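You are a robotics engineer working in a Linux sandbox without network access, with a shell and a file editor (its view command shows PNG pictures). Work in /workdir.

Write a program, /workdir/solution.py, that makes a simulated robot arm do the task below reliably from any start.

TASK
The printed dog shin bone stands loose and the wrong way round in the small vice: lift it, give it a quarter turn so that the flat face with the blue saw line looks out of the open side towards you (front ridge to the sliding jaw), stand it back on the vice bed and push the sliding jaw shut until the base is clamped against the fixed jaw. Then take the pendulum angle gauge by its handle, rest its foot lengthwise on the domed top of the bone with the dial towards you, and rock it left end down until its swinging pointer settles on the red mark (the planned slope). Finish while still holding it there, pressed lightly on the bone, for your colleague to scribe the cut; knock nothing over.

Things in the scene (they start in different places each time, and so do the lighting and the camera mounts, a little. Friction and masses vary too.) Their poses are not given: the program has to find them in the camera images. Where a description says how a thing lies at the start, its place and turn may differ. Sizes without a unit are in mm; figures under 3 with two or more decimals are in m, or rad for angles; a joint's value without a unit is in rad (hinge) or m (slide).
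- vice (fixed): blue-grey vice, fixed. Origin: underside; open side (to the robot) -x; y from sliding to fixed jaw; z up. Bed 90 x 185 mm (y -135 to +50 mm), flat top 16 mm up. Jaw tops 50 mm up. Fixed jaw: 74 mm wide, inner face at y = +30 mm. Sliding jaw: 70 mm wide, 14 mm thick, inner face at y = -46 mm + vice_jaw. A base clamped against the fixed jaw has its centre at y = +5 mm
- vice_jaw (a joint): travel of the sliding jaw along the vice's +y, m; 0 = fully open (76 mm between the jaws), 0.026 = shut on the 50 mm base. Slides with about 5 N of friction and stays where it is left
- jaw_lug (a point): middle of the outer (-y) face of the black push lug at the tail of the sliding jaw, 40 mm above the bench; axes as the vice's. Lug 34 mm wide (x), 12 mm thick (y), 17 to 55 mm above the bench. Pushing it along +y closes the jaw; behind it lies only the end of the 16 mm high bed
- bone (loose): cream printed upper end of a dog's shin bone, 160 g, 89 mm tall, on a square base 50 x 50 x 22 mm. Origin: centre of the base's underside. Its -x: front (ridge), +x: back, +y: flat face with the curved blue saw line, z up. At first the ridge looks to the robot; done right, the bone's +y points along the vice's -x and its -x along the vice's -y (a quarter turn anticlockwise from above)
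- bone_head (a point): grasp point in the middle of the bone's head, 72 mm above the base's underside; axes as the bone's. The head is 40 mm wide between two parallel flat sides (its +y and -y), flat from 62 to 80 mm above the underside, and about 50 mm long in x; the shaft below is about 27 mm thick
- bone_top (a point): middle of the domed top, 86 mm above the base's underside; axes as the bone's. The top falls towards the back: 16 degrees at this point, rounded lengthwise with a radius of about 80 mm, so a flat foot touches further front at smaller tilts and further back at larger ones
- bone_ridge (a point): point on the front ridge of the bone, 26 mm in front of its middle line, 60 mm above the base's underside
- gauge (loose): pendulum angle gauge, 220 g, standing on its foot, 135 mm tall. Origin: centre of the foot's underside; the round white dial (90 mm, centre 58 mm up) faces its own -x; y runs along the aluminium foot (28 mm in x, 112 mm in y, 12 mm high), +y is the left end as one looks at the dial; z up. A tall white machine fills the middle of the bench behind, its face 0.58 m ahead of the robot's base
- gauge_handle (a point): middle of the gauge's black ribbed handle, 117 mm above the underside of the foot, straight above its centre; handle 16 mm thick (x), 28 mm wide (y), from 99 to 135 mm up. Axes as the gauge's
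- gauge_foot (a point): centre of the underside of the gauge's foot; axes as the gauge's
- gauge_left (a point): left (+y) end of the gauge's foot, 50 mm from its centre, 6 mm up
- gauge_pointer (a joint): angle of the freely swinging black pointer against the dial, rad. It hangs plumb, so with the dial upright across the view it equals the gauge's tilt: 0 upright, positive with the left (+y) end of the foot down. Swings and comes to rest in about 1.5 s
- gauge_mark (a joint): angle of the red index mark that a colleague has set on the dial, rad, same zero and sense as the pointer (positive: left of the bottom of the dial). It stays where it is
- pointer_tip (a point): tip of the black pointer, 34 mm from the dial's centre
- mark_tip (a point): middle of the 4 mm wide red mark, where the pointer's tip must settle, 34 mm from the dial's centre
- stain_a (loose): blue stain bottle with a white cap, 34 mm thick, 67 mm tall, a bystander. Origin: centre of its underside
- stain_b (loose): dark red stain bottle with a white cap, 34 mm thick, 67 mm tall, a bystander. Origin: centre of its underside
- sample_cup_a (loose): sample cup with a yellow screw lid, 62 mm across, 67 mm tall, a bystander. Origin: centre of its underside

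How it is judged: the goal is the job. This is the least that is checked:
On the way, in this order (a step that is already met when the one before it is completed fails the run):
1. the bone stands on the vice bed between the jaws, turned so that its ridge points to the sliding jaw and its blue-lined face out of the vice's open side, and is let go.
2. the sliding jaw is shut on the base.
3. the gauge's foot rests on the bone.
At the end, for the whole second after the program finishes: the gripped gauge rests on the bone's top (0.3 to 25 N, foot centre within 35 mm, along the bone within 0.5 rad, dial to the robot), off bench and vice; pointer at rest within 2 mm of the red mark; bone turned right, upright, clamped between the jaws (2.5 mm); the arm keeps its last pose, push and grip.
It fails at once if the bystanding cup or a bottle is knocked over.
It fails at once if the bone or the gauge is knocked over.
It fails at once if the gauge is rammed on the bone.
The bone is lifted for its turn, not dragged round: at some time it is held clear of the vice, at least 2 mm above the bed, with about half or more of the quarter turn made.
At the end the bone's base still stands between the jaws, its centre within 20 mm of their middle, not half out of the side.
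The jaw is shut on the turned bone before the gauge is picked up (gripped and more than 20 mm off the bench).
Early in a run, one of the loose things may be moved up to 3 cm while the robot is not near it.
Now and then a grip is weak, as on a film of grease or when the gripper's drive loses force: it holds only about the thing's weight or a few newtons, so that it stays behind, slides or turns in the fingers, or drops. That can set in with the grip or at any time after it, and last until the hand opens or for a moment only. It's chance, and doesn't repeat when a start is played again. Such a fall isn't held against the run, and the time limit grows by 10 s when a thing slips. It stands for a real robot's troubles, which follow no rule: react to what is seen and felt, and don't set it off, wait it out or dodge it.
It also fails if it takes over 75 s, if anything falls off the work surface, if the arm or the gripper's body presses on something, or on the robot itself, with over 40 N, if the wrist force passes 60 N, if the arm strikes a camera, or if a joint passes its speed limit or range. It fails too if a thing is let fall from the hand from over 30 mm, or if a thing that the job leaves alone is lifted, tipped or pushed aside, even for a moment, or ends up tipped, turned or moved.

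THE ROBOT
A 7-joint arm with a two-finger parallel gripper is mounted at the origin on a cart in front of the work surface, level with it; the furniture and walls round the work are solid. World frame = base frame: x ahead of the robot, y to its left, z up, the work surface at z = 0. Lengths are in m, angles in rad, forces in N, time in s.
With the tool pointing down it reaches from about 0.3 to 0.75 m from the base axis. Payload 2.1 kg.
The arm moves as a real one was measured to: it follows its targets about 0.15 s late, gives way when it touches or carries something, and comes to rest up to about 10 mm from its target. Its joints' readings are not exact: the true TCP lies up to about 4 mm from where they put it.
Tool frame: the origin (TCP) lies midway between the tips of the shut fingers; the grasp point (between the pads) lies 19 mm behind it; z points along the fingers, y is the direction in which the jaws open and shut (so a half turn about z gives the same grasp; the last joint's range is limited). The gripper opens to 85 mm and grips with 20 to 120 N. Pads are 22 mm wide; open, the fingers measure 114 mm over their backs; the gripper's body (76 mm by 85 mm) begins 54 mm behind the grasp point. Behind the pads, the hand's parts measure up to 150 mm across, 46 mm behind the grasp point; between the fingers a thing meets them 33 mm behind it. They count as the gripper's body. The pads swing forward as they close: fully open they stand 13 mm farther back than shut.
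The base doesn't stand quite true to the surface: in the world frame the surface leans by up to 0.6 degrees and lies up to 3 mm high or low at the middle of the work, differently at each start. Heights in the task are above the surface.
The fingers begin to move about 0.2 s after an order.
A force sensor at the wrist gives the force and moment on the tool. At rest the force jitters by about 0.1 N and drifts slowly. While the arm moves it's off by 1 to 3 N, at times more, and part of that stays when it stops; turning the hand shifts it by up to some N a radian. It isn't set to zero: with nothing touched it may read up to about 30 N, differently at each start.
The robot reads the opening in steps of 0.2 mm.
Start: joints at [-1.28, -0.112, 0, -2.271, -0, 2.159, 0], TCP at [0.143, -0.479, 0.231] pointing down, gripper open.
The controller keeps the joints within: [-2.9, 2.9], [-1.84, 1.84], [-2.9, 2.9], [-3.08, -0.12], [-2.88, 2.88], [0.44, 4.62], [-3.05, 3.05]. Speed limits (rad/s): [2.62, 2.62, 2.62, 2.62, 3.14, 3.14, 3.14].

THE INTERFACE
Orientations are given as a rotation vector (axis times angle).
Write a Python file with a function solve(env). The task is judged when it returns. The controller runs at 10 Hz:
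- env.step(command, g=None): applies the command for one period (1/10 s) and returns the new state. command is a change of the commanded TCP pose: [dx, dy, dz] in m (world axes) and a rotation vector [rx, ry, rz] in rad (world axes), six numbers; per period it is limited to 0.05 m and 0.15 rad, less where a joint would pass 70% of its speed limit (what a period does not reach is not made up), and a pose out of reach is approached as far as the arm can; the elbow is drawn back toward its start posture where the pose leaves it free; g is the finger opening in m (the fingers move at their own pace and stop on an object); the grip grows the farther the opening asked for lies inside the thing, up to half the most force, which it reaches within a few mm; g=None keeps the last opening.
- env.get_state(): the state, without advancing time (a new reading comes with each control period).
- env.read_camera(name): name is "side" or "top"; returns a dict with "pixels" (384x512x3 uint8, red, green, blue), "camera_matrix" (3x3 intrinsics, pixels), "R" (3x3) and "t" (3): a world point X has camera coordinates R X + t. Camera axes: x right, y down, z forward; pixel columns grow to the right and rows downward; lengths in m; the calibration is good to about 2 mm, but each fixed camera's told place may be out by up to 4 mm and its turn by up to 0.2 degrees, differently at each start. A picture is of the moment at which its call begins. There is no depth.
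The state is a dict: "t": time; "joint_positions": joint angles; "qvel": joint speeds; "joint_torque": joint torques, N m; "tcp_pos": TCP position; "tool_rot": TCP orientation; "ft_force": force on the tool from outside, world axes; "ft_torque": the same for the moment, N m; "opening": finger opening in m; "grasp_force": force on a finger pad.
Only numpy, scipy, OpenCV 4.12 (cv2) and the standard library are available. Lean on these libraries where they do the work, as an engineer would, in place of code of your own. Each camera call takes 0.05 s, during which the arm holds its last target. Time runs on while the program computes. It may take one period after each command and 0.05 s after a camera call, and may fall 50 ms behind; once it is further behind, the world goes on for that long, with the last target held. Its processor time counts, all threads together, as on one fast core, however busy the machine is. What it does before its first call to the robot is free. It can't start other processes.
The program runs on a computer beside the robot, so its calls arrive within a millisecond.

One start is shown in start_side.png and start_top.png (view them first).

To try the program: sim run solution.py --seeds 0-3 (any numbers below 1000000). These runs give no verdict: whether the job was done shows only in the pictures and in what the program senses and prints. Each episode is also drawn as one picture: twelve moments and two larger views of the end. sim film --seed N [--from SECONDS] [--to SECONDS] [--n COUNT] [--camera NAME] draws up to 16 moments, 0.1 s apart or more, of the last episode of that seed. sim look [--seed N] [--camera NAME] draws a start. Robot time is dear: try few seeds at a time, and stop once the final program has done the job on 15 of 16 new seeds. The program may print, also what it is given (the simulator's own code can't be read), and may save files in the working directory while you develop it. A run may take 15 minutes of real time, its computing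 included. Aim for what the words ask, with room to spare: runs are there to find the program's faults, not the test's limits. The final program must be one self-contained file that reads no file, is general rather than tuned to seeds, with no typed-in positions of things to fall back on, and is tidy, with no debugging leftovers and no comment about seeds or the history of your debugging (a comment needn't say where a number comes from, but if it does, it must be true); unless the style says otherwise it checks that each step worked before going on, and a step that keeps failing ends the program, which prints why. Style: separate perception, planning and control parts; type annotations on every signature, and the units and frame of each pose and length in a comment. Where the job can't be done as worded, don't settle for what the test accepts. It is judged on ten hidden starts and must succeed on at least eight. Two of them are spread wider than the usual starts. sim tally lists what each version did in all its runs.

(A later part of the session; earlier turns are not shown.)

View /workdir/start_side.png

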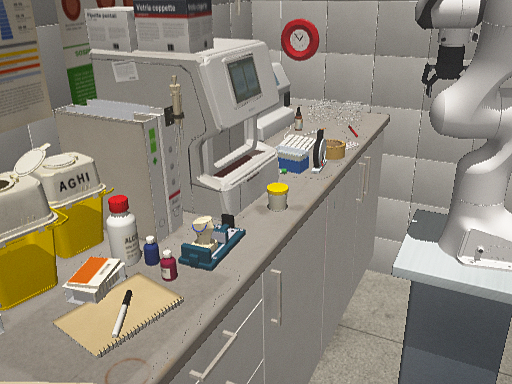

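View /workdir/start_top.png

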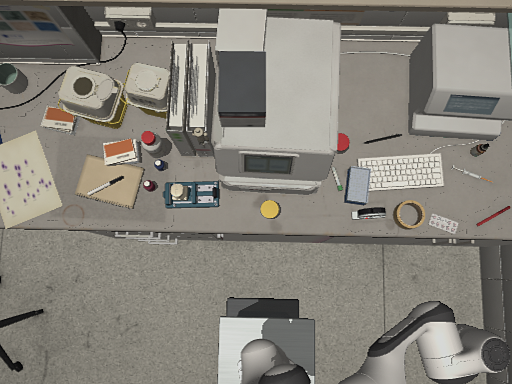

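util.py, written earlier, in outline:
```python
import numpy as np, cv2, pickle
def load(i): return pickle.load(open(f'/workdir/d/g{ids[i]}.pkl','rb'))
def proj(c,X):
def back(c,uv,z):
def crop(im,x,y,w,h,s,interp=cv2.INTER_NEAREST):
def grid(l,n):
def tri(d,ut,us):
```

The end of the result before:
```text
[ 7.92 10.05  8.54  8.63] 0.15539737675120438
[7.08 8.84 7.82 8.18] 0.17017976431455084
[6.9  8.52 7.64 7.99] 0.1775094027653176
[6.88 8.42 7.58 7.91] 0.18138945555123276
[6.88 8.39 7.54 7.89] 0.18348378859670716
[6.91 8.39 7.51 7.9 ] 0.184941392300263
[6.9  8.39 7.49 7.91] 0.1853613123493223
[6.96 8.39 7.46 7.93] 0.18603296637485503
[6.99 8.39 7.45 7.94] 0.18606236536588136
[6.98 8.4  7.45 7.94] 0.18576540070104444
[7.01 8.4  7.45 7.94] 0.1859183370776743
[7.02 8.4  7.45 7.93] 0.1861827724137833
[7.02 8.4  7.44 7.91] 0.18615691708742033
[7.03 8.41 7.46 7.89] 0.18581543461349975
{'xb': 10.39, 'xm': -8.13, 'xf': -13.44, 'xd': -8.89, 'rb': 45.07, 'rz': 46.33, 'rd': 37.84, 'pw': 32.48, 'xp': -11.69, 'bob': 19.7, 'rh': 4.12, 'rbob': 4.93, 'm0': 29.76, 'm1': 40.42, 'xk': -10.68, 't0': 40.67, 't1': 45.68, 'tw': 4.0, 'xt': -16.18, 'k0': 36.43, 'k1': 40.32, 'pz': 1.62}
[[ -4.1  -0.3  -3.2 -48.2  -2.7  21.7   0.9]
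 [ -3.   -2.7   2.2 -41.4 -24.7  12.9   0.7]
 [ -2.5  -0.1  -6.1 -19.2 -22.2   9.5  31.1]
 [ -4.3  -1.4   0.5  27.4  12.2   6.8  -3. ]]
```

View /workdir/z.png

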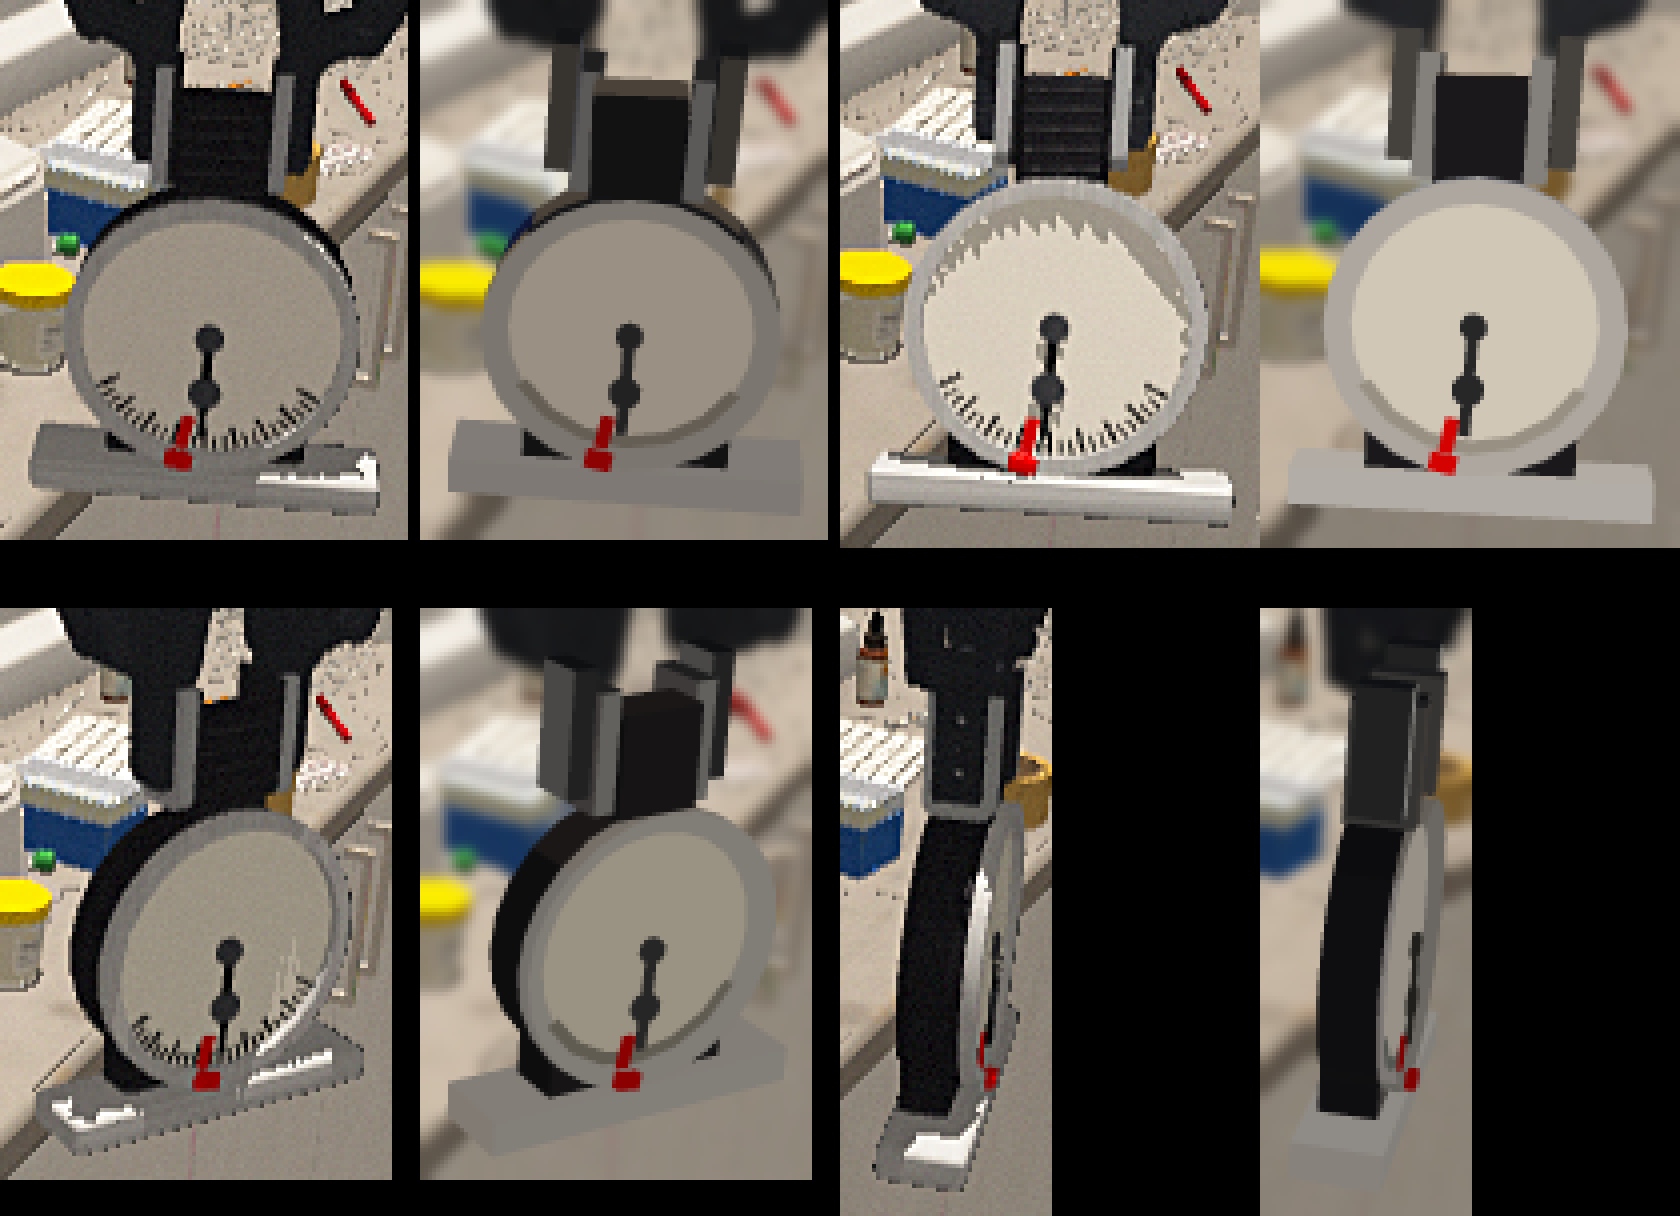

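```bash
cd /workdir; cat > ex2.py <<'E'
import numpy as np
from scipy.spatial.transform import Rotation as Ro
def solve(env):
    s=env.get_state();P=s['tcp_pos'].copy();R=Ro.from_rotvec(s['tool_rot'])
    def step(p,r,g=None):
        nonlocal P,R,s
        s=env.step(np.r_[p-P,(r*R.inv()).as_rotvec()],g);P=np.array(p,float);R=r
    def move(p,r,T,g=None,w=0):
        p0,r0=P.copy(),R;rv=(r*r0.inv()).as_rotvec();n=int(T*10)
        for i in range(1,n+1):
            u=i/n;u=u*u*(3-2*u);step(p0+u*(np.array(p)-p0),Ro.from_rotvec(u*rv)*r0,g)
        for i in range(w):step(P,R,g)
    O=Ro.from_euler('y',-1.0)*Ro.from_euler('x',np.pi)
    move([.42,-.1,.3],Ro.from_euler('x',np.pi),2,g=0);move([.54,.1,.2],O,2.5)
    for y,z in[(.08,.19),(.08,.14),(.08,.09),(.08,.06),(.155,.09),(.17,.09),(.185,.09),(.185,.15),(.17,.15),(.155,.15),(.155,.21),(.08,.29),(.165,.29),(.18,.29),(.08,.38)]:
        move([.55,P[1],P[2]],O,.6);move([.555,y,z],O,.7,w=1);f0=s['ft_force'].copy();hit=False
        while s['tcp_pos'][0]<.635:
            step(P+[.004,0,0],R);d=s['ft_force']-f0
            if np.linalg.norm(d)>4.5:hit=True;break
        print(round(s['t'],1),(y,z),hit,s['tcp_pos'].round(3),d.round(1))
    move([.54,P[1],P[2]],O,.6)
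E
sim run ex2.py --seeds 13
```

```text
seed 13: ran (59.3 s)
  peaks (forces smoothed over 0.04 s; joint_speed as a share of its limit): {'wrist_N': 18.24, 'joint_speed': 0.53}
  printed:
    8.3 (0.08, 0.19) False [0.639 0.077 0.191] [ 0.5  0.5 -0.9]
    12.0 (0.08, 0.14) False [0.635 0.077 0.142] [-0.3 -0.  -0.8]
    15.2 (0.08, 0.09) True [0.611 0.079 0.089] [-5.4  0.4 -0.9]
    19.0 (0.08, 0.06) False [0.639 0.079 0.062] [-1.9 -0.4  0.2]
    22.7 (0.155, 0.09) True [0.633 0.151 0.091] [-10.7  -0.8   3. ]
    26.5 (0.17, 0.09) False [0.638 0.168 0.092] [0.5 0.3 0.8]
    30.3 (0.185, 0.09) False [0.638 0.183 0.092] [ 0.  -0.6  0.1]
    34.1 (0.185, 0.15) False [0.638 0.184 0.151] [-0.2 -0.1 -0.4]
    37.9 (0.17, 0.15) False [0.638 0.168 0.152] [-0.6 -0.7 -0.6]
    41.7 (0.155, 0.15) False [0.638 0.153 0.152] [-0.6  0.1 -0.3]
    45.5 (0.155, 0.21) False [0.637 0.154 0.211] [ 0.8 -1.1 -0.1]
    48.4 (0.08, 0.29) True [0.601 0.079 0.29 ] [-18.1  -2.2   5.7]
    51.4 (0.165, 0.29) True [0.604 0.162 0.289] [-16.6  -2.9   5.4]
    54.5 (0.18, 0.29) True [0.61  0.177 0.289] [-6.6  0.5  1.3]
    57.4 (0.08, 0.38) True [0.602 0.08  0.379] [-17.7   0.6   6.6]
seed 13 drawn, picture: /workdir/pics/film_42_13.png
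1 run
```

```bash
cd /workdir; cat > p1.py <<'E'
"""Turn a printed shin bone in its vice, clamp it, and hold an angle gauge on it at the marked slope.

Parts: geometry helpers, PERCEPTION (pictures -> poses), PLANNING (poses -> hand poses),
CONTROL (hand poses -> robot commands) and the JOB that strings them together.

Lengths are in m, angles in rad, forces in N and times in s, unless a name or comment says mm or px.
A Pose is a 4x4 matrix; "a in b" takes coordinates in frame a to frame b. World: x ahead, y left, z up.
The frames of the vice, bone, gauge and tool (TCP) are those of the task description.
"""
from __future__ import annotations

from dataclasses import dataclass, replace
from itertools import product
from typing import Any, Callable, Iterable, Sequence

import cv2
import numpy as np
from scipy.ndimage import map_coordinates, uniform_filter1d
from scipy.spatial import ConvexHull
from scipy.spatial.transform import Rotation, Slerp

Array = np.ndarray
Pose = np.ndarray
Numbers = Sequence[float] | np.ndarray

MM = 1e-3
UP = np.array([0.0, 0.0, 1.0])      # world
QUARTER = np.pi / 2

BED_TOP = 0.016          # m, vice z
JAW_TOP = 0.050          # m, vice z
FIXED_FACE = 0.030       # m, vice y of the fixed jaw's inner face
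SLIDING_FACE = -0.046    # m, vice y of the sliding jaw's inner face when fully open
LUG_FACE = -0.124        # m, vice y of the lug's outer face when fully open
LUG_TOP = 0.055          # m, vice z
JAW_SHUT = 0.026         # m, jaw travel when shut on the base
CLAMPED_Y = 0.005        # m, vice y of the centre of a clamped base
HEAD_WIDTH = 0.040       # m, bone y
DOME_TOP = 0.086         # m, bone z of the middle of the domed top
DOME_SLOPE = np.radians(16)   # of the dome at its middle, falling towards bone +x
DOME_RADIUS = 0.080      # m
HANDLE_WIDTH = 0.028     # m, gauge y
DIAL_HEIGHT = 0.058      # m, gauge z of the dial's centre


class Failure(Exception):
    """The job cannot go on; the message says why."""


def pose(xyz: Numbers = (0, 0, 0), rotvec: Numbers = (0, 0, 0)) -> Pose:
    """A frame at xyz (m), turned by rotvec (rad), both in its parent's axes."""
    frame = np.eye(4)
    frame[:3, :3] = cv2.Rodrigues(np.array(rotvec, float))[0]
    frame[:3, 3] = xyz
    return frame


def upright(x: float, y: float, z: float, yaw: float) -> Pose:
    """A frame at (x, y, z) (m, parent's axes), turned about the parent's z only."""
    return pose((x, y, z), (0, 0, yaw))


def shifted(frame: Pose, by: Numbers) -> Pose:
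    """The frame moved by a vector (m, parent's axes)."""
    return pose(by) @ frame


def apply(frame: Pose, points: Numbers) -> Array:
    """Points (m, ... x 3) given in the frame, expressed in its parent."""
    return np.asarray(points) @ frame[:3, :3].T + frame[:3, 3]


def yaw_of(frame: Pose) -> float:
    """Heading of the frame's x axis about its parent's z."""
    return float(np.arctan2(frame[1, 0], frame[0, 0]))


def difference(a: Pose, b: Pose) -> Array:
    """The shift (m) and rotation vector (rad), in the parent's axes, that take b to a."""
    return np.r_[a[:3, 3] - b[:3, 3], Rotation.from_matrix(a[:3, :3] @ b[:3, :3].T).as_rotvec()]


def dome_point(slope: float) -> Array:
    """Where the dome has the given slope (m, bone frame)."""
    return np.array([DOME_RADIUS * (np.sin(slope) - np.sin(DOME_SLOPE)), 0,
                     DOME_TOP + DOME_RADIUS * (np.cos(slope) - np.cos(DOME_SLOPE))])


# ======================================================================================================
# PERCEPTION: things are only a few dozen pixels across, so each is located by drawing a model of it
# and moving the model until the drawing matches the picture.
# ======================================================================================================

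# Rough RGB of each paint; the actual shades are learnt from every picture.
PAINTS = {"teal": (50, 85, 95), "steel": (190, 190, 190), "plate": (120, 115, 115), "black": (28, 28, 30),
          "cream": (200, 190, 150), "bezel": (150, 150, 150), "blue": (40, 60, 200), "dial": (170, 165, 150),
          "ticks": (120, 118, 105), "red": (190, 25, 25), "pointer": (40, 42, 45)}
UNSHADED = ("blue", "dial", "ticks", "red", "pointer")
SHADES = 6               # one shade of a paint per axis direction that a face can look in
LABELS = 1 + SHADES * len(PAINTS)   # label 0 is the background
# RGB -> brightness and two colour differences, the channels in which pictures are compared.
CHANNELS = np.array([[1 / 3, 1 / 3, 1 / 3], [0.7, 0, -0.7], [-0.4, 0.8, -0.4]], np.float32).T


class Solid:
    """A convex piece of a model. Pieces are drawn layer by layer, and far to near within a layer."""

    def __init__(self, paint: str, corners_mm: Sequence[Numbers], layer: int = 0) -> None:
        self.corners = np.asarray(corners_mm, float) * MM    # m, in the thing's frame
        self.centre = self.corners.mean(0)
        self.layer = layer
        hull = ConvexHull(self.corners)
        self.planes, plane_of = np.unique(hull.equations.round(6) + 0.0, axis=0, return_inverse=True)
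        self.faces = []
        for k, plane in enumerate(self.planes):
            ring = np.unique(hull.simplices[plane_of.ravel() == k])
            spokes = self.corners[ring] - self.corners[ring].mean(0)
            around = np.arctan2(np.cross(spokes[0], spokes) @ plane[:3], spokes @ spokes[0])
            self.faces.append(ring[np.argsort(around)])
        shade = np.argmax(np.c_[self.planes[:, :3], -self.planes[:, :3]], axis=1) * (paint not in UNSHADED)
        self.labels = (1 + SHADES * list(PAINTS).index(paint) + shade).tolist()


Scene = list[tuple[list[Solid], Pose]]      # models, each with its pose in the world


def block(paint: str, x: Numbers, y: Numbers, z: Numbers, layer: int = 0, chamfer: float = 0) -> Solid:
    """A box between the given limits (mm, thing's frame), its upright edges cut off by chamfer (mm)."""
    outline = [(a, b) for a in x for b in (y[0] + chamfer, y[1] - chamfer)]
    outline += [(a, b) for a in (x[0] + chamfer, x[1] - chamfer) for b in y]
    return Solid(paint, sorted({(a, b, c) for a, b in outline for c in z}), layer)


def wheel(paint: str, x: Numbers, radii: Numbers, z: float, angles: Numbers, layer: int = 0) -> Solid:
    """A disc or sector about an axis along x at height z (mm, thing's frame); angles count from below."""
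    return Solid(paint, [(a, r * np.sin(t), z - r * np.cos(t)) for a in x for r in radii for t in angles], layer)


def circle(count: int) -> Array:
    """Evenly spaced angles round a circle."""
    return np.linspace(0, 2 * np.pi, count, endpoint=False)


def bone_model() -> list[Solid]:
    """The bone (mm, bone frame): its base, then a loft through four cross-sections."""
    def section(front: float, back: float, half_width: float, z: float) -> list[Numbers]:
        half = [(front, 0.15), (0.75 * front, 0.7), (0.42 * front, 1), (0.5 * back, 1), (back, 0.5)]
        return [(x, side * share * half_width, z) for x, share in half for side in (-1, 1)]

    top = [(x, y, dome_point(np.arcsin(np.sin(DOME_SLOPE) + x * MM / DOME_RADIUS))[2] / MM)
           for x, y, _ in section(-24, 22, 20, 0) + [(0, -20, 0), (0, 20, 0)]]
    sections = [section(-19, 17, 13.5, 22), section(-21, 15, 12.5, 44), section(-28, 23, 20, 64), top]
    return [block("cream", (-25, 25), (-25, 25), (0, 22), chamfer=2.5)] + [
        Solid("cream", low + high) for low, high in zip(sections, sections[1:])]


def saw_line_model() -> list[Solid]:
    """The blue arc on the bone's +y face (mm, bone frame), following the face's rounded ends."""
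    def point(angle: float, radius: float, y: float) -> Numbers:
        x = radius * np.sin(angle)
        return x, y - 0.6 * max(0, abs(x) - 11), 81 - radius * np.cos(angle)

    angles = np.linspace(-1.3, 1.3, 7)
    return [Solid("blue", [point(a, r, y) for a in ends for r in (17.8, 19.8) for y in (20, 20.4)], 1)
            for ends in zip(angles, angles[1:])]


# All in mm. VICE and JAW (fully open) are in the vice frame, GAUGE in the gauge frame;
# POINTER and MARK hang from the dial's centre, in the gauge's axes at angle zero.
VICE = [block("teal", (-45, 45), (-135, 50), (0, 16), -3, chamfer=2),
        block("steel", (-29.5, -25), (-128, 30), (16, 16.3), -2), block("steel", (25, 29.5), (-128, 30), (16, 16.3), -2),
        block("teal", (-37, 37), (31, 45.5), (16, 50)), block("plate", (-35, 35), (30, 31), (18, 49)),
        block("teal", (-10.5, 10.5), (45.5, 55), (4, 33.5))]
JAW = [block("steel", (-30, -8), (-115, -60), (17, 21.5), -1), block("steel", (8, 30), (-115, -60), (17, 21.5), -1),
       block("teal", (-35, 35), (-60, -47), (17, 50)), block("plate", (-33, 33), (-47, -46), (18, 49)),
       block("teal", (-7, 7), (-112, -60), (17, 31)), block("black", (-17, 17), (-124, -112), (17, 55), chamfer=2)]
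BONE = bone_model()
SAW_LINE = saw_line_model()
GAUGE = [block("steel", (-14, 14), (-56, 56), (0, 12), -1), block("black", (-8, 10), (-32, 32), (12, 35)),
         block("black", (-8, 8), (-14, 14), (102, 135)),
         wheel("black", (-8, 10), [45], 58, circle(20)), wheel("bezel", (-13, -8), [46], 58, circle(20))]
DIAL = [wheel("dial", (-9.2, -9), [40], 58, circle(20), 1)] + [
    wheel("ticks", (-9.3, -9.2), (35.5, 40), 58, (a, a + 0.35), 2) for a in np.arange(-3, 3) * 0.35]
POINTER = [wheel("pointer", (-12.7, -10.7), [4.2], 0, circle(10), 4),
           wheel("pointer", (-12.7, -10.7), [5], -19.7, circle(10), 4),
           block("pointer", (-12.2, -11.2), (-1.4, 1.4), (-34, 0), 4)]
MARK = [block("red", (-11.2, -10.2), (-2, 2), (-40.5, -29.8), 3), block("red", (-16.2, -13.2), (-4, 4), (-45.7, -40.7), 5)]


@dataclass(frozen=True)
class View:
    """One picture and its camera."""
    pixels: Array        # rows x columns x RGB
    lens: Array          # 3x3 intrinsics, px
    world: Pose          # world in camera frame

    @property
    def eye(self) -> Array:
        """The camera's place (m, world)."""
        return np.linalg.inv(self.world)[:3, 3]

    def project(self, points: Numbers) -> Array:
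        """Pixels (column, row) of points (m, world)."""
        ray = apply(self.world, points) @ self.lens.T
        return ray[..., :2] / ray[..., 2:]

    def at_height(self, pixels: Array, z: float) -> Array:
        """The points (m, world) at height z that the pixels (n x 2: column, row) show."""
        ray = np.c_[pixels, np.ones(len(pixels))] @ np.linalg.inv(self.lens).T @ self.world[:3, :3]
        return self.eye + ray * (z - self.eye[2]) / ray[:, 2:]

    def sample(self, image: Array, points: Array) -> Array:
        """Values of a one-channel image of this view at points (m, world)."""
        return map_coordinates(image, np.moveaxis(self.project(points)[..., ::-1], -1, 0), order=1)

    def moved(self, by: Numbers) -> View:
        """The same picture with the camera's place corrected by a vector (m, world)."""
        return replace(self, world=self.world @ pose(-np.asarray(by)))

    def balanced(self) -> Array:
        """Red, green and blue planes with the tint of the light taken out."""
        tint = np.median(self.pixels[::4, ::4].reshape(-1, 3), axis=0)
        return np.moveaxis(cv2.GaussianBlur(self.pixels, (3, 3), 0.6) * (tint.mean() / tint), -1, 0)


def disc_kernel(radius: int) -> Array:
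    """A round morphology kernel (radius in px)."""
    return cv2.getStructuringElement(cv2.MORPH_ELLIPSE, (2 * radius + 1, 2 * radius + 1))


class Patch:
    """The part of a picture round a scene, in which drawings of the scene are compared with it."""
    FINE = 4             # drawing resolution, samples per px

    def __init__(self, view: View, scene: Scene, margin: int = 6) -> None:
        self.view = view
        outline = view.project(np.vstack([apply(frame, s.corners) for solids, frame in scene for s in solids]))
        size = view.pixels.shape[1::-1]
        self.low = np.clip(np.floor(outline.min(0)) - margin, 0, size).astype(int)    # px
        high = np.clip(np.ceil(outline.max(0)) + margin, 0, size).astype(int)
        if (high - self.low).min() <= 2 * margin:
            raise Failure("a thing to be measured is out of the camera's view")
        self.raw = view.pixels[self.low[1]:high[1], self.low[0]:high[0]].astype(np.float32)
        self.seen = self.soften(self.raw)
        self.shape = self.raw.shape[:2]
        self.learn(scene, 100)

    @staticmethod
    def soften(image: Array) -> Array:
        """Blur away the camera's sharpening and jagged edges."""
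        return cv2.GaussianBlur(image, (5, 5), 0.7).reshape(image.shape)

    def labels(self, scene: Scene) -> Array:
        """A fine drawing of the scene that holds each face's label."""
        queue = []
        for solids, frame in scene:
            in_camera = self.view.world @ frame
            eye = np.append(-in_camera[:3, 3] @ in_camera[:3, :3], 1)
            to_image = self.view.lens @ in_camera[:3]
            for solid in solids:
                ray = solid.corners @ to_image[:, :3].T + to_image[:, 3]
                fine = (ray[:, :2] / ray[:, 2:] - self.low + 0.5) * self.FINE - 0.5
                depth = in_camera[2, :3] @ solid.centre + in_camera[2, 3]
                queue.append((solid.layer, -depth, solid, np.rint(16 * fine).astype(np.int32), solid.planes @ eye))
        canvas = np.zeros(np.multiply(self.shape, self.FINE), np.uint8)
        for _, _, solid, corners, facing in sorted(queue, key=lambda item: item[:2]):
            for k in np.flatnonzero(facing > 0):
                cv2.fillConvexPoly(canvas, corners[solid.faces[k]], solid.labels[k], shift=4)
        return canvas

    def learn(self, scene: Scene, tie: float) -> None:
        """Learn the background and the faces' colours; tie says how alike a paint's shades must stay."""
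        labels = self.labels(scene)
        rows, columns = np.indices(labels.shape) // self.FINE
        cover = np.bincount(((rows * self.shape[1] + columns) * LABELS + labels).ravel(),
                            minlength=self.shape[0] * self.shape[1] * LABELS)
        cover = cover.reshape(*self.shape, LABELS).astype(np.float32) / self.FINE ** 2
        inside = (cover[..., 0] < 1).astype(np.uint8)
        self.compared = cv2.dilate(inside, disc_kernel(3)) > 0

        outside = (1 - cv2.dilate(inside, disc_kernel(2))).astype(np.float32)[..., None]
        known = np.dstack([self.raw * outside, outside])
        spread = cv2.GaussianBlur(known, (0, 0), 1.5) + 0.01 * cv2.GaussianBlur(known, (0, 0), 6)
        self.background = spread[..., :3] / (spread[..., 3:] + 1e-9)

        used = 1 + np.flatnonzero(cover[..., 1:].any((0, 1)))
        share = self.soften(cover[..., used])[self.compared]
        rest = (self.seen - self.soften(cover[..., :1] * self.background))[self.compared]
        self.palette = np.zeros((LABELS, 4), np.float32)      # RGB and the background's share
        self.palette[0, 3] = 1
        self.palette[1:, :3] = np.repeat(list(PAINTS.values()), SHADES, axis=0)
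        usual = self.palette[used, :3]
        same_paint = np.equal.outer((used - 1) // SHADES, (used - 1) // SHADES)
        stiffness = (0.3 + tie) * np.eye(len(used)) - tie * same_paint / same_paint.sum(0)
        change = np.linalg.solve(share.T @ share + stiffness, share.T @ (rest - share @ usual))
        self.palette[used, :3] = (usual + change).clip(0, 255)

    def draw(self, scene: Scene) -> Array:
        """The scene as the camera should see it."""
        small = cv2.resize(self.palette.take(self.labels(scene), axis=0), self.shape[::-1], interpolation=cv2.INTER_AREA)
        return self.soften(small[..., :3] + small[..., 3:] * self.background)

    def misfit(self, scene: Scene, everywhere: bool = False) -> Array:
        """Drawing minus picture (grey levels), with large differences such as shadows played down."""
        error = self.draw(scene) - self.seen
        error = ((error if everywhere else error[self.compared]) @ CHANNELS).ravel()
        return error / np.sqrt(np.sqrt(1 + (error / 15) ** 2))


def fit(views: Sequence[View], build: Callable[[Array], Scene], guess: Numbers, steps: Numbers,
        ties: Numbers = (100, 30, 5)) -> tuple[Array, float]:
    """Refine the parameters of build() by Gauss-Newton; steps are changes worth about a pixel.

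    Returns the parameters and the remaining misfit (RMS grey levels).
    """
    values, steps = np.array(guess, float), np.array(steps, float)
    patches = [Patch(view, build(values)) for view in views]

    def misfit(trial: Array) -> Array:
        scene = build(trial)
        return np.concatenate([patch.misfit(scene) for patch in patches])

    for tie in ties:
        for patch in patches:
            patch.learn(build(values), tie)
        slope = np.array([misfit(values + step) - misfit(values - step) for step in np.diag(steps / 2)])
        solver = np.linalg.solve(slope @ slope.T + 100 * np.eye(len(steps)), slope)
        for _ in range(3):
            values = values - steps * np.clip(solver @ misfit(values), -2, 2)
    return values, float(np.sqrt(np.mean(misfit(values) ** 2)))


def best_match(patches: Sequence[Patch], build: Callable[[Array], Scene], trials: Iterable[Numbers]) -> Array:
    """Of the trial parameters, those whose drawing is most like the pictures."""
    def cost(trial: Numbers) -> float:
        scene = build(np.asarray(trial))
        return sum(float(np.sum(patch.misfit(scene, everywhere=True) ** 2)) for patch in patches)

    return np.array(min(trials, key=cost), float)


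@dataclass(frozen=True)
class Setup:
    """The vice and what is in it."""
    vice: Pose           # in world
    jaw: float           # m, travel of the sliding jaw
    bone: Pose           # in vice frame
    misfit: float = 0.0  # RMS grey levels between model and pictures

    def scene(self, eye: Array) -> Scene:
        """The models to draw for a camera at eye (m, world)."""
        bone = self.vice @ self.bone
        line_shows = (eye - bone[:3, 3]) @ bone[:3, 1] > 0.15
        return [(VICE, self.vice), (JAW, self.vice @ pose((0, self.jaw, 0))),
                (BONE + SAW_LINE if line_shows else BONE, bone)]


def spot_vice(top: View) -> Array:
    """Rough x, y (m, world) and yaw of the vice: the blue-grey blob with the bed's size."""
    red, green, blue = top.balanced()
    teal = ((green > 1.17 * red + 2) & (blue > green) & (blue < 1.3 * green)).astype(np.uint8)
    _, blobs, stats, _ = cv2.connectedComponentsWithStats(cv2.dilate(teal, np.ones((3, 3))))
    outlines = [cv2.minAreaRect(top.at_height(np.argwhere((blobs == k) & (teal > 0))[:, ::-1], BED_TOP)[:, :2]
                                .astype(np.float32)) for k in 1 + np.argsort(-stats[1:, cv2.CC_STAT_AREA])[:6]]
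    errors = [abs(max(size) - 0.19) + abs(min(size) - 0.09) for _, size, _ in outlines]     # m
    if not errors or min(errors) > 0.05:
        raise Failure("the vice is not to be seen")
    centre, size, degrees = outlines[int(np.argmin(errors))]
    yaw = (np.radians(degrees) + QUARTER * (size[0] > size[1]) + QUARTER) % np.pi - QUARTER
    return np.r_[apply(upright(*centre, 0, yaw), (0, 0.039, 0))[:2], yaw]


def find_vice(side: View, top: View) -> tuple[Setup, dict[str, Array]]:
    """The vice with its bone, and for each camera the shift (m, world) that makes it agree with that."""
    def setup(p: Array) -> Setup:
        return Setup(upright(p[0], p[1], 0, p[2]), p[3], upright(p[4], p[5], BED_TOP, p[6]))

    def build(p: Array) -> Scene:
        return setup(p).scene(side.eye)

    guess = np.r_[spot_vice(top), 0, 0, -0.002, 0]
    above, misfit = fit([top], build, guess, (0.003, 0.003, 0.04, 0.003, 0.003, 0.003, 0.1))
    beside, _ = fit([side], lambda p: build(np.r_[p, above[2:]]), above[:2], (0.003, 0.003), (100, 100, 30, 5))
    # The side camera is the better one across its line of sight, the top camera along it.
    sight = above[:2] - side.eye[:2]
    along = np.outer(sight, sight) / (sight @ sight)
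    place = above[:2] + (0.2 * along + 0.6 * (np.eye(2) - along)) @ (beside - above[:2])
    shifts = {"top": np.r_[place - above[:2], 0], "side": np.r_[place - beside, 0]}
    return replace(setup(np.r_[place, above[2:]]), misfit=misfit), shifts


def find_bone(views: Sequence[View], expected: Setup, any_turn: bool = False) -> Setup:
    """The jaw's travel and the standing bone's pose, searched for all over the bed. The side view comes first."""
    def setup(p: Array) -> Setup:
        return Setup(expected.vice, p[0], upright(p[1], p[2], BED_TOP, p[3]))

    def build(p: Array) -> Scene:
        return setup(p).scene(views[0].eye)

    p = np.r_[expected.jaw, expected.bone[:2, 3], yaw_of(expected.bone)]
    patches = [Patch(view, build(p), margin=12) for view in views]
    p = best_match(patches, build, [(jaw, *p[1:]) for jaw in np.linspace(0, JAW_SHUT, 6)])
    p = best_match(patches, build, product([p[0]], np.linspace(-0.036, 0.036, 13), (-0.018, -0.01, -0.002, 0.005), [p[3]]))
    if any_turn:
        p = fit(views, build, p, (0.003, 0.003, 0.003, 0.1), (100,))[0]
        p = best_match(patches, build, [(*p[:3], yaw) for yaw in np.arange(-2, 9) * QUARTER / 6])
    p, misfit = fit(views, build, p, (0.003, 0.003, 0.003, 0.1))
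    return replace(setup(p), misfit=misfit)


def bench_grid(step: float) -> Array:
    """Places (m, world, n x 3) on the strip of bench within the arm's reach."""
    return np.array(list(product(np.arange(0.40, 0.66, step), np.arange(-0.6, 0.6, step), [0.0])))


def find_cup(top: View) -> Array | None:
    """The place (m, world) of the cup's underside, from its yellow lid; None if it is hidden."""
    red, green, blue = top.balanced()
    yellow = ((np.minimum(red, green) - blue > 0.33 * green) & (green > 0.7 * red)).astype(np.float32)
    lid = disc_kernel(9).astype(np.float32)
    places = bench_grid(0.003)
    share = top.sample(cv2.filter2D(yellow, -1, lid / lid.sum()), places + 0.067 * UP)
    return places[share > share.max() - 0.02].mean(0) if share.max() > 0.55 else None


def gauge_scene(gauge: Pose, eye: Array, pointer: float, mark: float) -> Scene:
    """The gauge (in world) for a camera at eye (m, world). Pointer and mark count from plumb, left positive."""
    hub = gauge @ pose((0, 0, DIAL_HEIGHT))
    if (eye - hub[:3, 3]) @ gauge[:3, 0] > -0.1:
        return [(GAUGE, gauge)]
    plumb = np.arctan2(-gauge[2, 1], gauge[2, 2])
    return [(GAUGE + DIAL, gauge), (POINTER, hub @ pose(rotvec=(plumb + pointer, 0, 0))),
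            (MARK, hub @ pose(rotvec=(plumb + mark, 0, 0)))]


def darkness(view: View, radius: int) -> Array:
    """How much darker (0 to 1) each pixel is than its surroundings within radius (px)."""
    grey = view.pixels.max(axis=2)
    return 1 - grey / (cv2.morphologyEx(grey, cv2.MORPH_CLOSE, np.ones((2 * radius + 1,) * 2)) + 1.0)


def find_gauge(side: View, top: View) -> Pose | None:
    """The standing gauge (in world): the place and turn at which both cameras see its black handle and rim."""
    handle = np.array([(0, 0, z) for z in (108, 118, 128)]) * MM        # gauge frame, as are the next three
    rim = np.array([(1, 45 * np.sin(a), 58 + 45 * np.cos(a)) for a in (-1.2, -0.9, -0.6, 0.6, 0.9, 1.2)]) * MM
    flanks = np.vstack([rim + (0.020, 0, 0), rim - (0.016, 0, 0)])
    tab = np.array([(-15, 10, 17)]) * MM
    dark_side, dark_top = darkness(side, 12), darkness(top, 6)
    red, green, blue = top.balanced()
    redness = cv2.dilate(((red - np.maximum(green, blue)) / 40).clip(0, 1), disc_kernel(3))

    places = bench_grid(0.004)[:, None]
    score = side.sample(dark_side, places + handle).mean(1) + top.sample(dark_top, places + handle).mean(1)
    likely = np.argsort(-score)[:800]
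    places, score = places[likely], score[likely]
    yaws = np.arange(-1.5, 1.51, 0.1)
    scores = np.array([score + top.sample(dark_top, places + apply(turn, rim)).mean(1)
                       - 0.5 * top.sample(dark_top, places + apply(turn, flanks)).mean(1)
                       + 0.5 * side.sample(dark_side, places + apply(turn, rim)).mean(1)
                       + 0.3 * top.sample(redness, places + apply(turn, tab)).mean(1)
                       for turn in (upright(0, 0, 0, yaw) for yaw in yaws)])
    turn, place = np.unravel_index(scores.argmax(), scores.shape)
    if scores.max() < 1.3:
        return None
    p = np.r_[places[place, 0, :2], yaws[turn]]
    above = fit([top], lambda q: gauge_scene(upright(q[0], q[1], 0, q[2]), top.eye, 0, 0.3)[::2], p, (0.003, 0.003, 0.06))[0]
    beside = fit([side], lambda q: gauge_scene(upright(above[0] + q[0], above[1], q[1], above[2]), side.eye, 0, 0.3),
                 (0, 0), (0.003, 0.003))[0]
    return upright(above[0] + 0.4 * beside[0], above[1], 0, above[2])


@dataclass(frozen=True)
class Reading:
    """What the side camera makes of the held gauge."""
    gauge: Pose          # in world
    pointer: float       # rad from plumb, left positive
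    mark: float          # rad from plumb, left positive: how much farther the left end has to go down
    misfit: float        # RMS grey levels between model and picture


def read_dial(side: View, expected: Pose) -> Reading | None:
    """Read the dial of the gauge expected at a pose (in world); None if no dial with a red mark is there."""
    def gauge(p: Array) -> Pose:
        return shifted(expected, (p[0], 0, p[1]))

    def build(p: Array) -> Scene:
        return gauge_scene(gauge(p), side.eye, p[2], p[3])

    patch = Patch(side, build(np.zeros(4)), margin=16)
    p = best_match([patch], build, product(np.arange(-3, 4) * 0.004, np.arange(-9, 4) * 0.004, [0], [0.1]))
    p[:2] = fit([side], lambda q: build(np.r_[q, p[2:]]), p[:2], (0.002, 0.002), (100, 30))[0]

    red, green, blue = side.balanced()
    angles = np.arange(-0.6, 0.9, 0.02)
    redness = [side.sample(red - np.maximum(green, blue), apply(frame, [solid.centre for solid in solids])).mean()
               for solids, frame in (build(np.r_[p[:3], angle])[-1] for angle in angles)]
    if max(redness) < 20:
        return None
    p[3] = angles[np.argmax(redness)]
    p, misfit = fit([side], lambda q: inner(build(q)), p, (0.001, 0.001, 0.05, 0.03), (5, 5, 5))
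    return Reading(gauge(p), p[2], p[3], misfit)

def inner(s): return s
E
cat > b1.py <<'E'
from p1 import *
import p1,time
from util import load,pickle,grid
def view_of(c):
    f=np.eye(4);f[:3,:3]=c['R'];f[:3,3]=c['t'];return View(np.asarray(c['pixels']),np.asarray(c['camera_matrix'],float),f)
def pair(v,sc):
    p=Patch(v,sc);p.learn(sc,5);return p.raw,p.draw(sc)
def show(dbg,fn,n=4,s=5):
    H=max(a.shape[0] for a,b in dbg);W=max(a.shape[1] for a,b in dbg);L=[]
    for a,b in dbg:
        im=np.zeros((H,2*W,3),np.uint8);im[:a.shape[0],:a.shape[1]]=a.clip(0,255);im[:a.shape[0],W:W+a.shape[1]]=b.clip(0,255)
        L.append(cv2.resize(im[...,::-1],None,fx=s,fy=s,interpolation=cv2.INTER_NEAREST))
    cv2.imwrite(fn,grid(L,n))
np.set_printoptions(suppress=True,linewidth=200)
if __name__=='__main__':
  dbg=[];A=[]
  for i in range(40):
    d=load(i);top,side=view_of(d['top']),view_of(d['side']);t=[time.time()]
    s,sh=find_vice(side,top);t.append(time.time());top=top.moved(sh['top']);side=side.moved(sh['side'])
    b=find_bone([side,top],s,True);t.append(time.time());b2=find_bone([side],b);t.append(time.time())
    g=find_gauge(side,top);t.append(time.time());c=find_cup(top);t.append(time.time())
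    D=(sh['top']-sh['side'])[:2];u=s.vice[:2,3]-side.eye[:2];u/=np.linalg.norm(u);A.append((D@u,D@[-u[1],u[0]]))
    f=lambda b:(np.r_[b.jaw,b.bone[:2,3],yaw_of(b.bone)/10,b.misfit/1e3]*1e3).round(1)
    print(i,f(b),f(b2),None if g is None else np.r_[g[:2,3],yaw_of(g)].round(3),None if c is None else c[:2].round(3),np.diff(t).round(2) if i<2 else '')
    if g is not None:dbg+=[pair(top,gauge_scene(g,top.eye,0,.3)[::2]),pair(side,gauge_scene(g,side.eye,0,.3))]
  print(np.mean(A,0),np.std(A,0));show(dbg,'z.png',8,2)
E
OMP_NUM_THREADS=1 python3 b1.py
```

View /workdir/z.png

```text
0 [6.7 3.  0.1 6.3 7.9] [9.9 1.3 2.4 9.5 8.6] [ 0.481 -0.207  0.304] [ 0.517 -0.009] [0.2  0.43 0.19 0.19 0.04]
1 [ 5.8  3.9 -2.7  6.7  7. ] [ 5.7  4.  -2.8  9.5  7.5] [ 0.483 -0.291 -0.307] [ 0.489 -0.121] [0.18 0.41 0.19 0.21 0.03]
2 [ 5.4  0.4  2.7 18.5  9.1] [ 6.9 -1.9  4.5  7.5  9.4] [ 0.502 -0.291 -0.036] [ 0.501 -0.171] 
3 [-0.1 -0.3 -2.3 11.7  7.6] [ 0.5 -0.5 -1.8 11.1  8. ] [ 0.474 -0.271  0.294] [ 0.532 -0.046] 
4 [ 0.3  3.9 -0.7  6.3  7.6] [1.  3.3 0.  9.3 7.6] [ 0.493 -0.2   -0.176] [0.502 0.018] 
5 [ 6.7 -1.7 -0.2  5.   8.3] [ 6.9 -1.8 -0.2  5.3  9.5] [ 0.506  0.002 -0.537] [ 0.502 -0.204] 
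6 [ 0.   4.5 -1.8 12.8  6.7] [-0.   4.4 -2.1 11.1  7.4] [ 0.5   -0.219 -0.112] [ 0.484 -0.009] 
7 [ 3.7 -3.6  0.1  1.9  7.9] [ 4.1 -3.3  0.1  1.   9. ] [ 0.526 -0.08   0.57 ] [ 0.48  -0.172] 
8 [ 4.8 -1.5 -2.  -2.8  7.6] [ 5.4 -1.3 -3.1 -2.1  7.9] [ 0.491  0.012 -0.106] [ 0.514 -0.168] 
9 [ 1.9 -6.1 -1.6  1.4  9. ] [ 4.4 -7.3  0.  -0.8  9.9] [ 0.549 -0.094  0.618] [ 0.492 -0.208] 
10 [ 3.3 -4.9  0.7  1.4  5.4] [ 3.4 -5.6  1.8  3.1  5.7] [ 0.512 -0.264 -0.054] [ 0.514 -0.147] 
11 [1.6 9.4 0.2 5.9 8.7] [ 6.  11.9 -0.8 15.6  9. ] [ 0.482 -0.225 -0.003] [ 0.559 -0.168] 
12 [ 1.2 -5.   0.4 10.6  8.6] [ 1.2 -5.3  0.4 12.   9.7] [ 0.485 -0.251 -0.579] [ 0.499 -0.012] 
13 [ 3.9 -4.   0.   9.7  7.6] [ 3.9 -3.9  0.  11.3  8.6] [ 0.512 -0.32   0.099] [ 0.527 -0.143] 
14 [ 1.3 -4.  -2.4  6.2  7. ] [ 1.5 -4.1 -2.3  9.6  7.7] [ 0.524 -0.119 -0.434] [ 0.489 -0.271] 
15 [ 5.7 -5.1  0.7  2.8  7.8] [ 6.1 -5.6  1.1  3.2  8.4] [ 0.507 -0.333  0.332] [ 0.539 -0.107] 
16 [ 4.5 -5.5  0.9 -2.9  8.7] [ 4.4 -5.3  0.7 -2.   9.7] [ 0.471 -0.303 -0.145] [ 0.51  -0.084] 
17 [ 5.5  2.1 -1.1  8.1  8.6] [ 4.9  2.3 -1.6 10.7  7.7] [ 0.515 -0.314 -0.283] [ 0.483 -0.133] 
18 [ 1.3  2.5 -0.3  2.4  7.7] [ 1.7  3.  -0.5  6.9  8.6] [ 0.484 -0.297  0.009] [ 0.481 -0.163] 
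19 [ 7.4  3.   1.5 -1.5  6.7] [9.  3.1 1.9 3.  7.4] [ 0.536 -0.143 -0.092] [ 0.526 -0.018] 
20 [ 8.5 -0.1 -2.2  4.9  7.7] [ 6.6  0.  -2.1  6.4  8.4] [ 0.477 -0.25  -0.334] [ 0.549 -0.155] 
21 [ 3.1 -2.5 -2.6  5.8  7.7] [ 1.3 -2.6 -3.   6.9  8.7] [ 0.483 -0.058  0.302] [ 0.516 -0.205] 
22 [ 7.2  1.2 -1.2  1.5  7.5] [ 9.   0.3 -0.5 -0.9  7.9] [ 0.509 -0.274  0.382] [ 0.546 -0.034] 
23 [ 4.3 -3.6 -1.7  8.2  7.2] [ 4.1 -3.8 -1.8  8.7  7.8] [0.525 0.03  0.611] [ 0.506 -0.175] 
24 [ 2.6  0.4  0.4 10.2  8.4] [ 2.1  0.8 -0.2 12.8  9.3] [ 0.477 -0.018  0.21 ] [ 0.52  -0.189] 
25 [-2.  -3.8  3.8 -2.3  7.2] [-1.3 -4.1  4.  -2.8  7.9] [ 0.468 -0.216 -0.24 ] [0.516 0.026] 
26 [ 1.3 -0.8  2.7  4.5  8.2] [ 1.7 -1.2  3.1  4.4  9.1] [ 0.54  -0.078 -0.184] [ 0.544 -0.186] 
27 [ 0.4 -1.7 -3.5 12.1  7.3] [ 0.1 -1.9 -2.9  9.3  8. ] [ 0.483 -0.125 -0.224] [ 0.556 -0.172] 
28 [-0.2 -3.2  0.9  3.6  8.7] [-0.3 -3.2  0.9  2.8  9.6] [ 0.478 -0.284  0.261] [ 0.489 -0.001] 
29 [ 5.   3.8 -1.1  0.8  7.1] [ 5.2  3.3 -0.   3.4  7.8] [ 0.481 -0.209 -0.228] [ 0.534 -0.049] 
30 [ 7.6  3.8 -1.9  2.6  7.1] [ 7.2  3.4 -0.1  6.5  7.5] [ 0.474 -0.334  0.152] [ 0.51  -0.169] 
31 [ 4.8 -6.5 -4.5 10.2  8.8] [ 4.6 -6.3 -5.7  8.2  9.3] [ 0.473 -0.321  0.334] [ 0.525 -0.19 ] 
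32 [ 5.  -1.   2.4  2.5  8.2] [ 5.3 -1.3  2.2  2.3  9.3] [ 0.471 -0.271  0.223] [ 0.522 -0.157] 
33 [ 4.9  2.2  1.3 12.2  6.8] [4.9 1.2 1.9 8.5 7. ] [ 0.491 -0.183 -0.061] [ 0.529 -0.049] 
Traceback (most recent call last):
  File "/workdir/b1.py", line 19, in <module>
    s,sh=find_vice(side,top);t.append(time.time());top=top.moved(sh['top']);side=side.moved(sh['side'])
         ~~~~~~~~~^^^^^^^^^^
  File "/workdir/p1.py", line 381, in find_vice
    guess = np.r_[spot_vice(top), 0, 0, -0.002, 0]
                  ~~~~~~~~~^^^^^
  File "/workdir/p1.py", line 367, in spot_vice
    raise Failure("the vice is not to be seen")
p1.Failure: the vice is not to be seen
```

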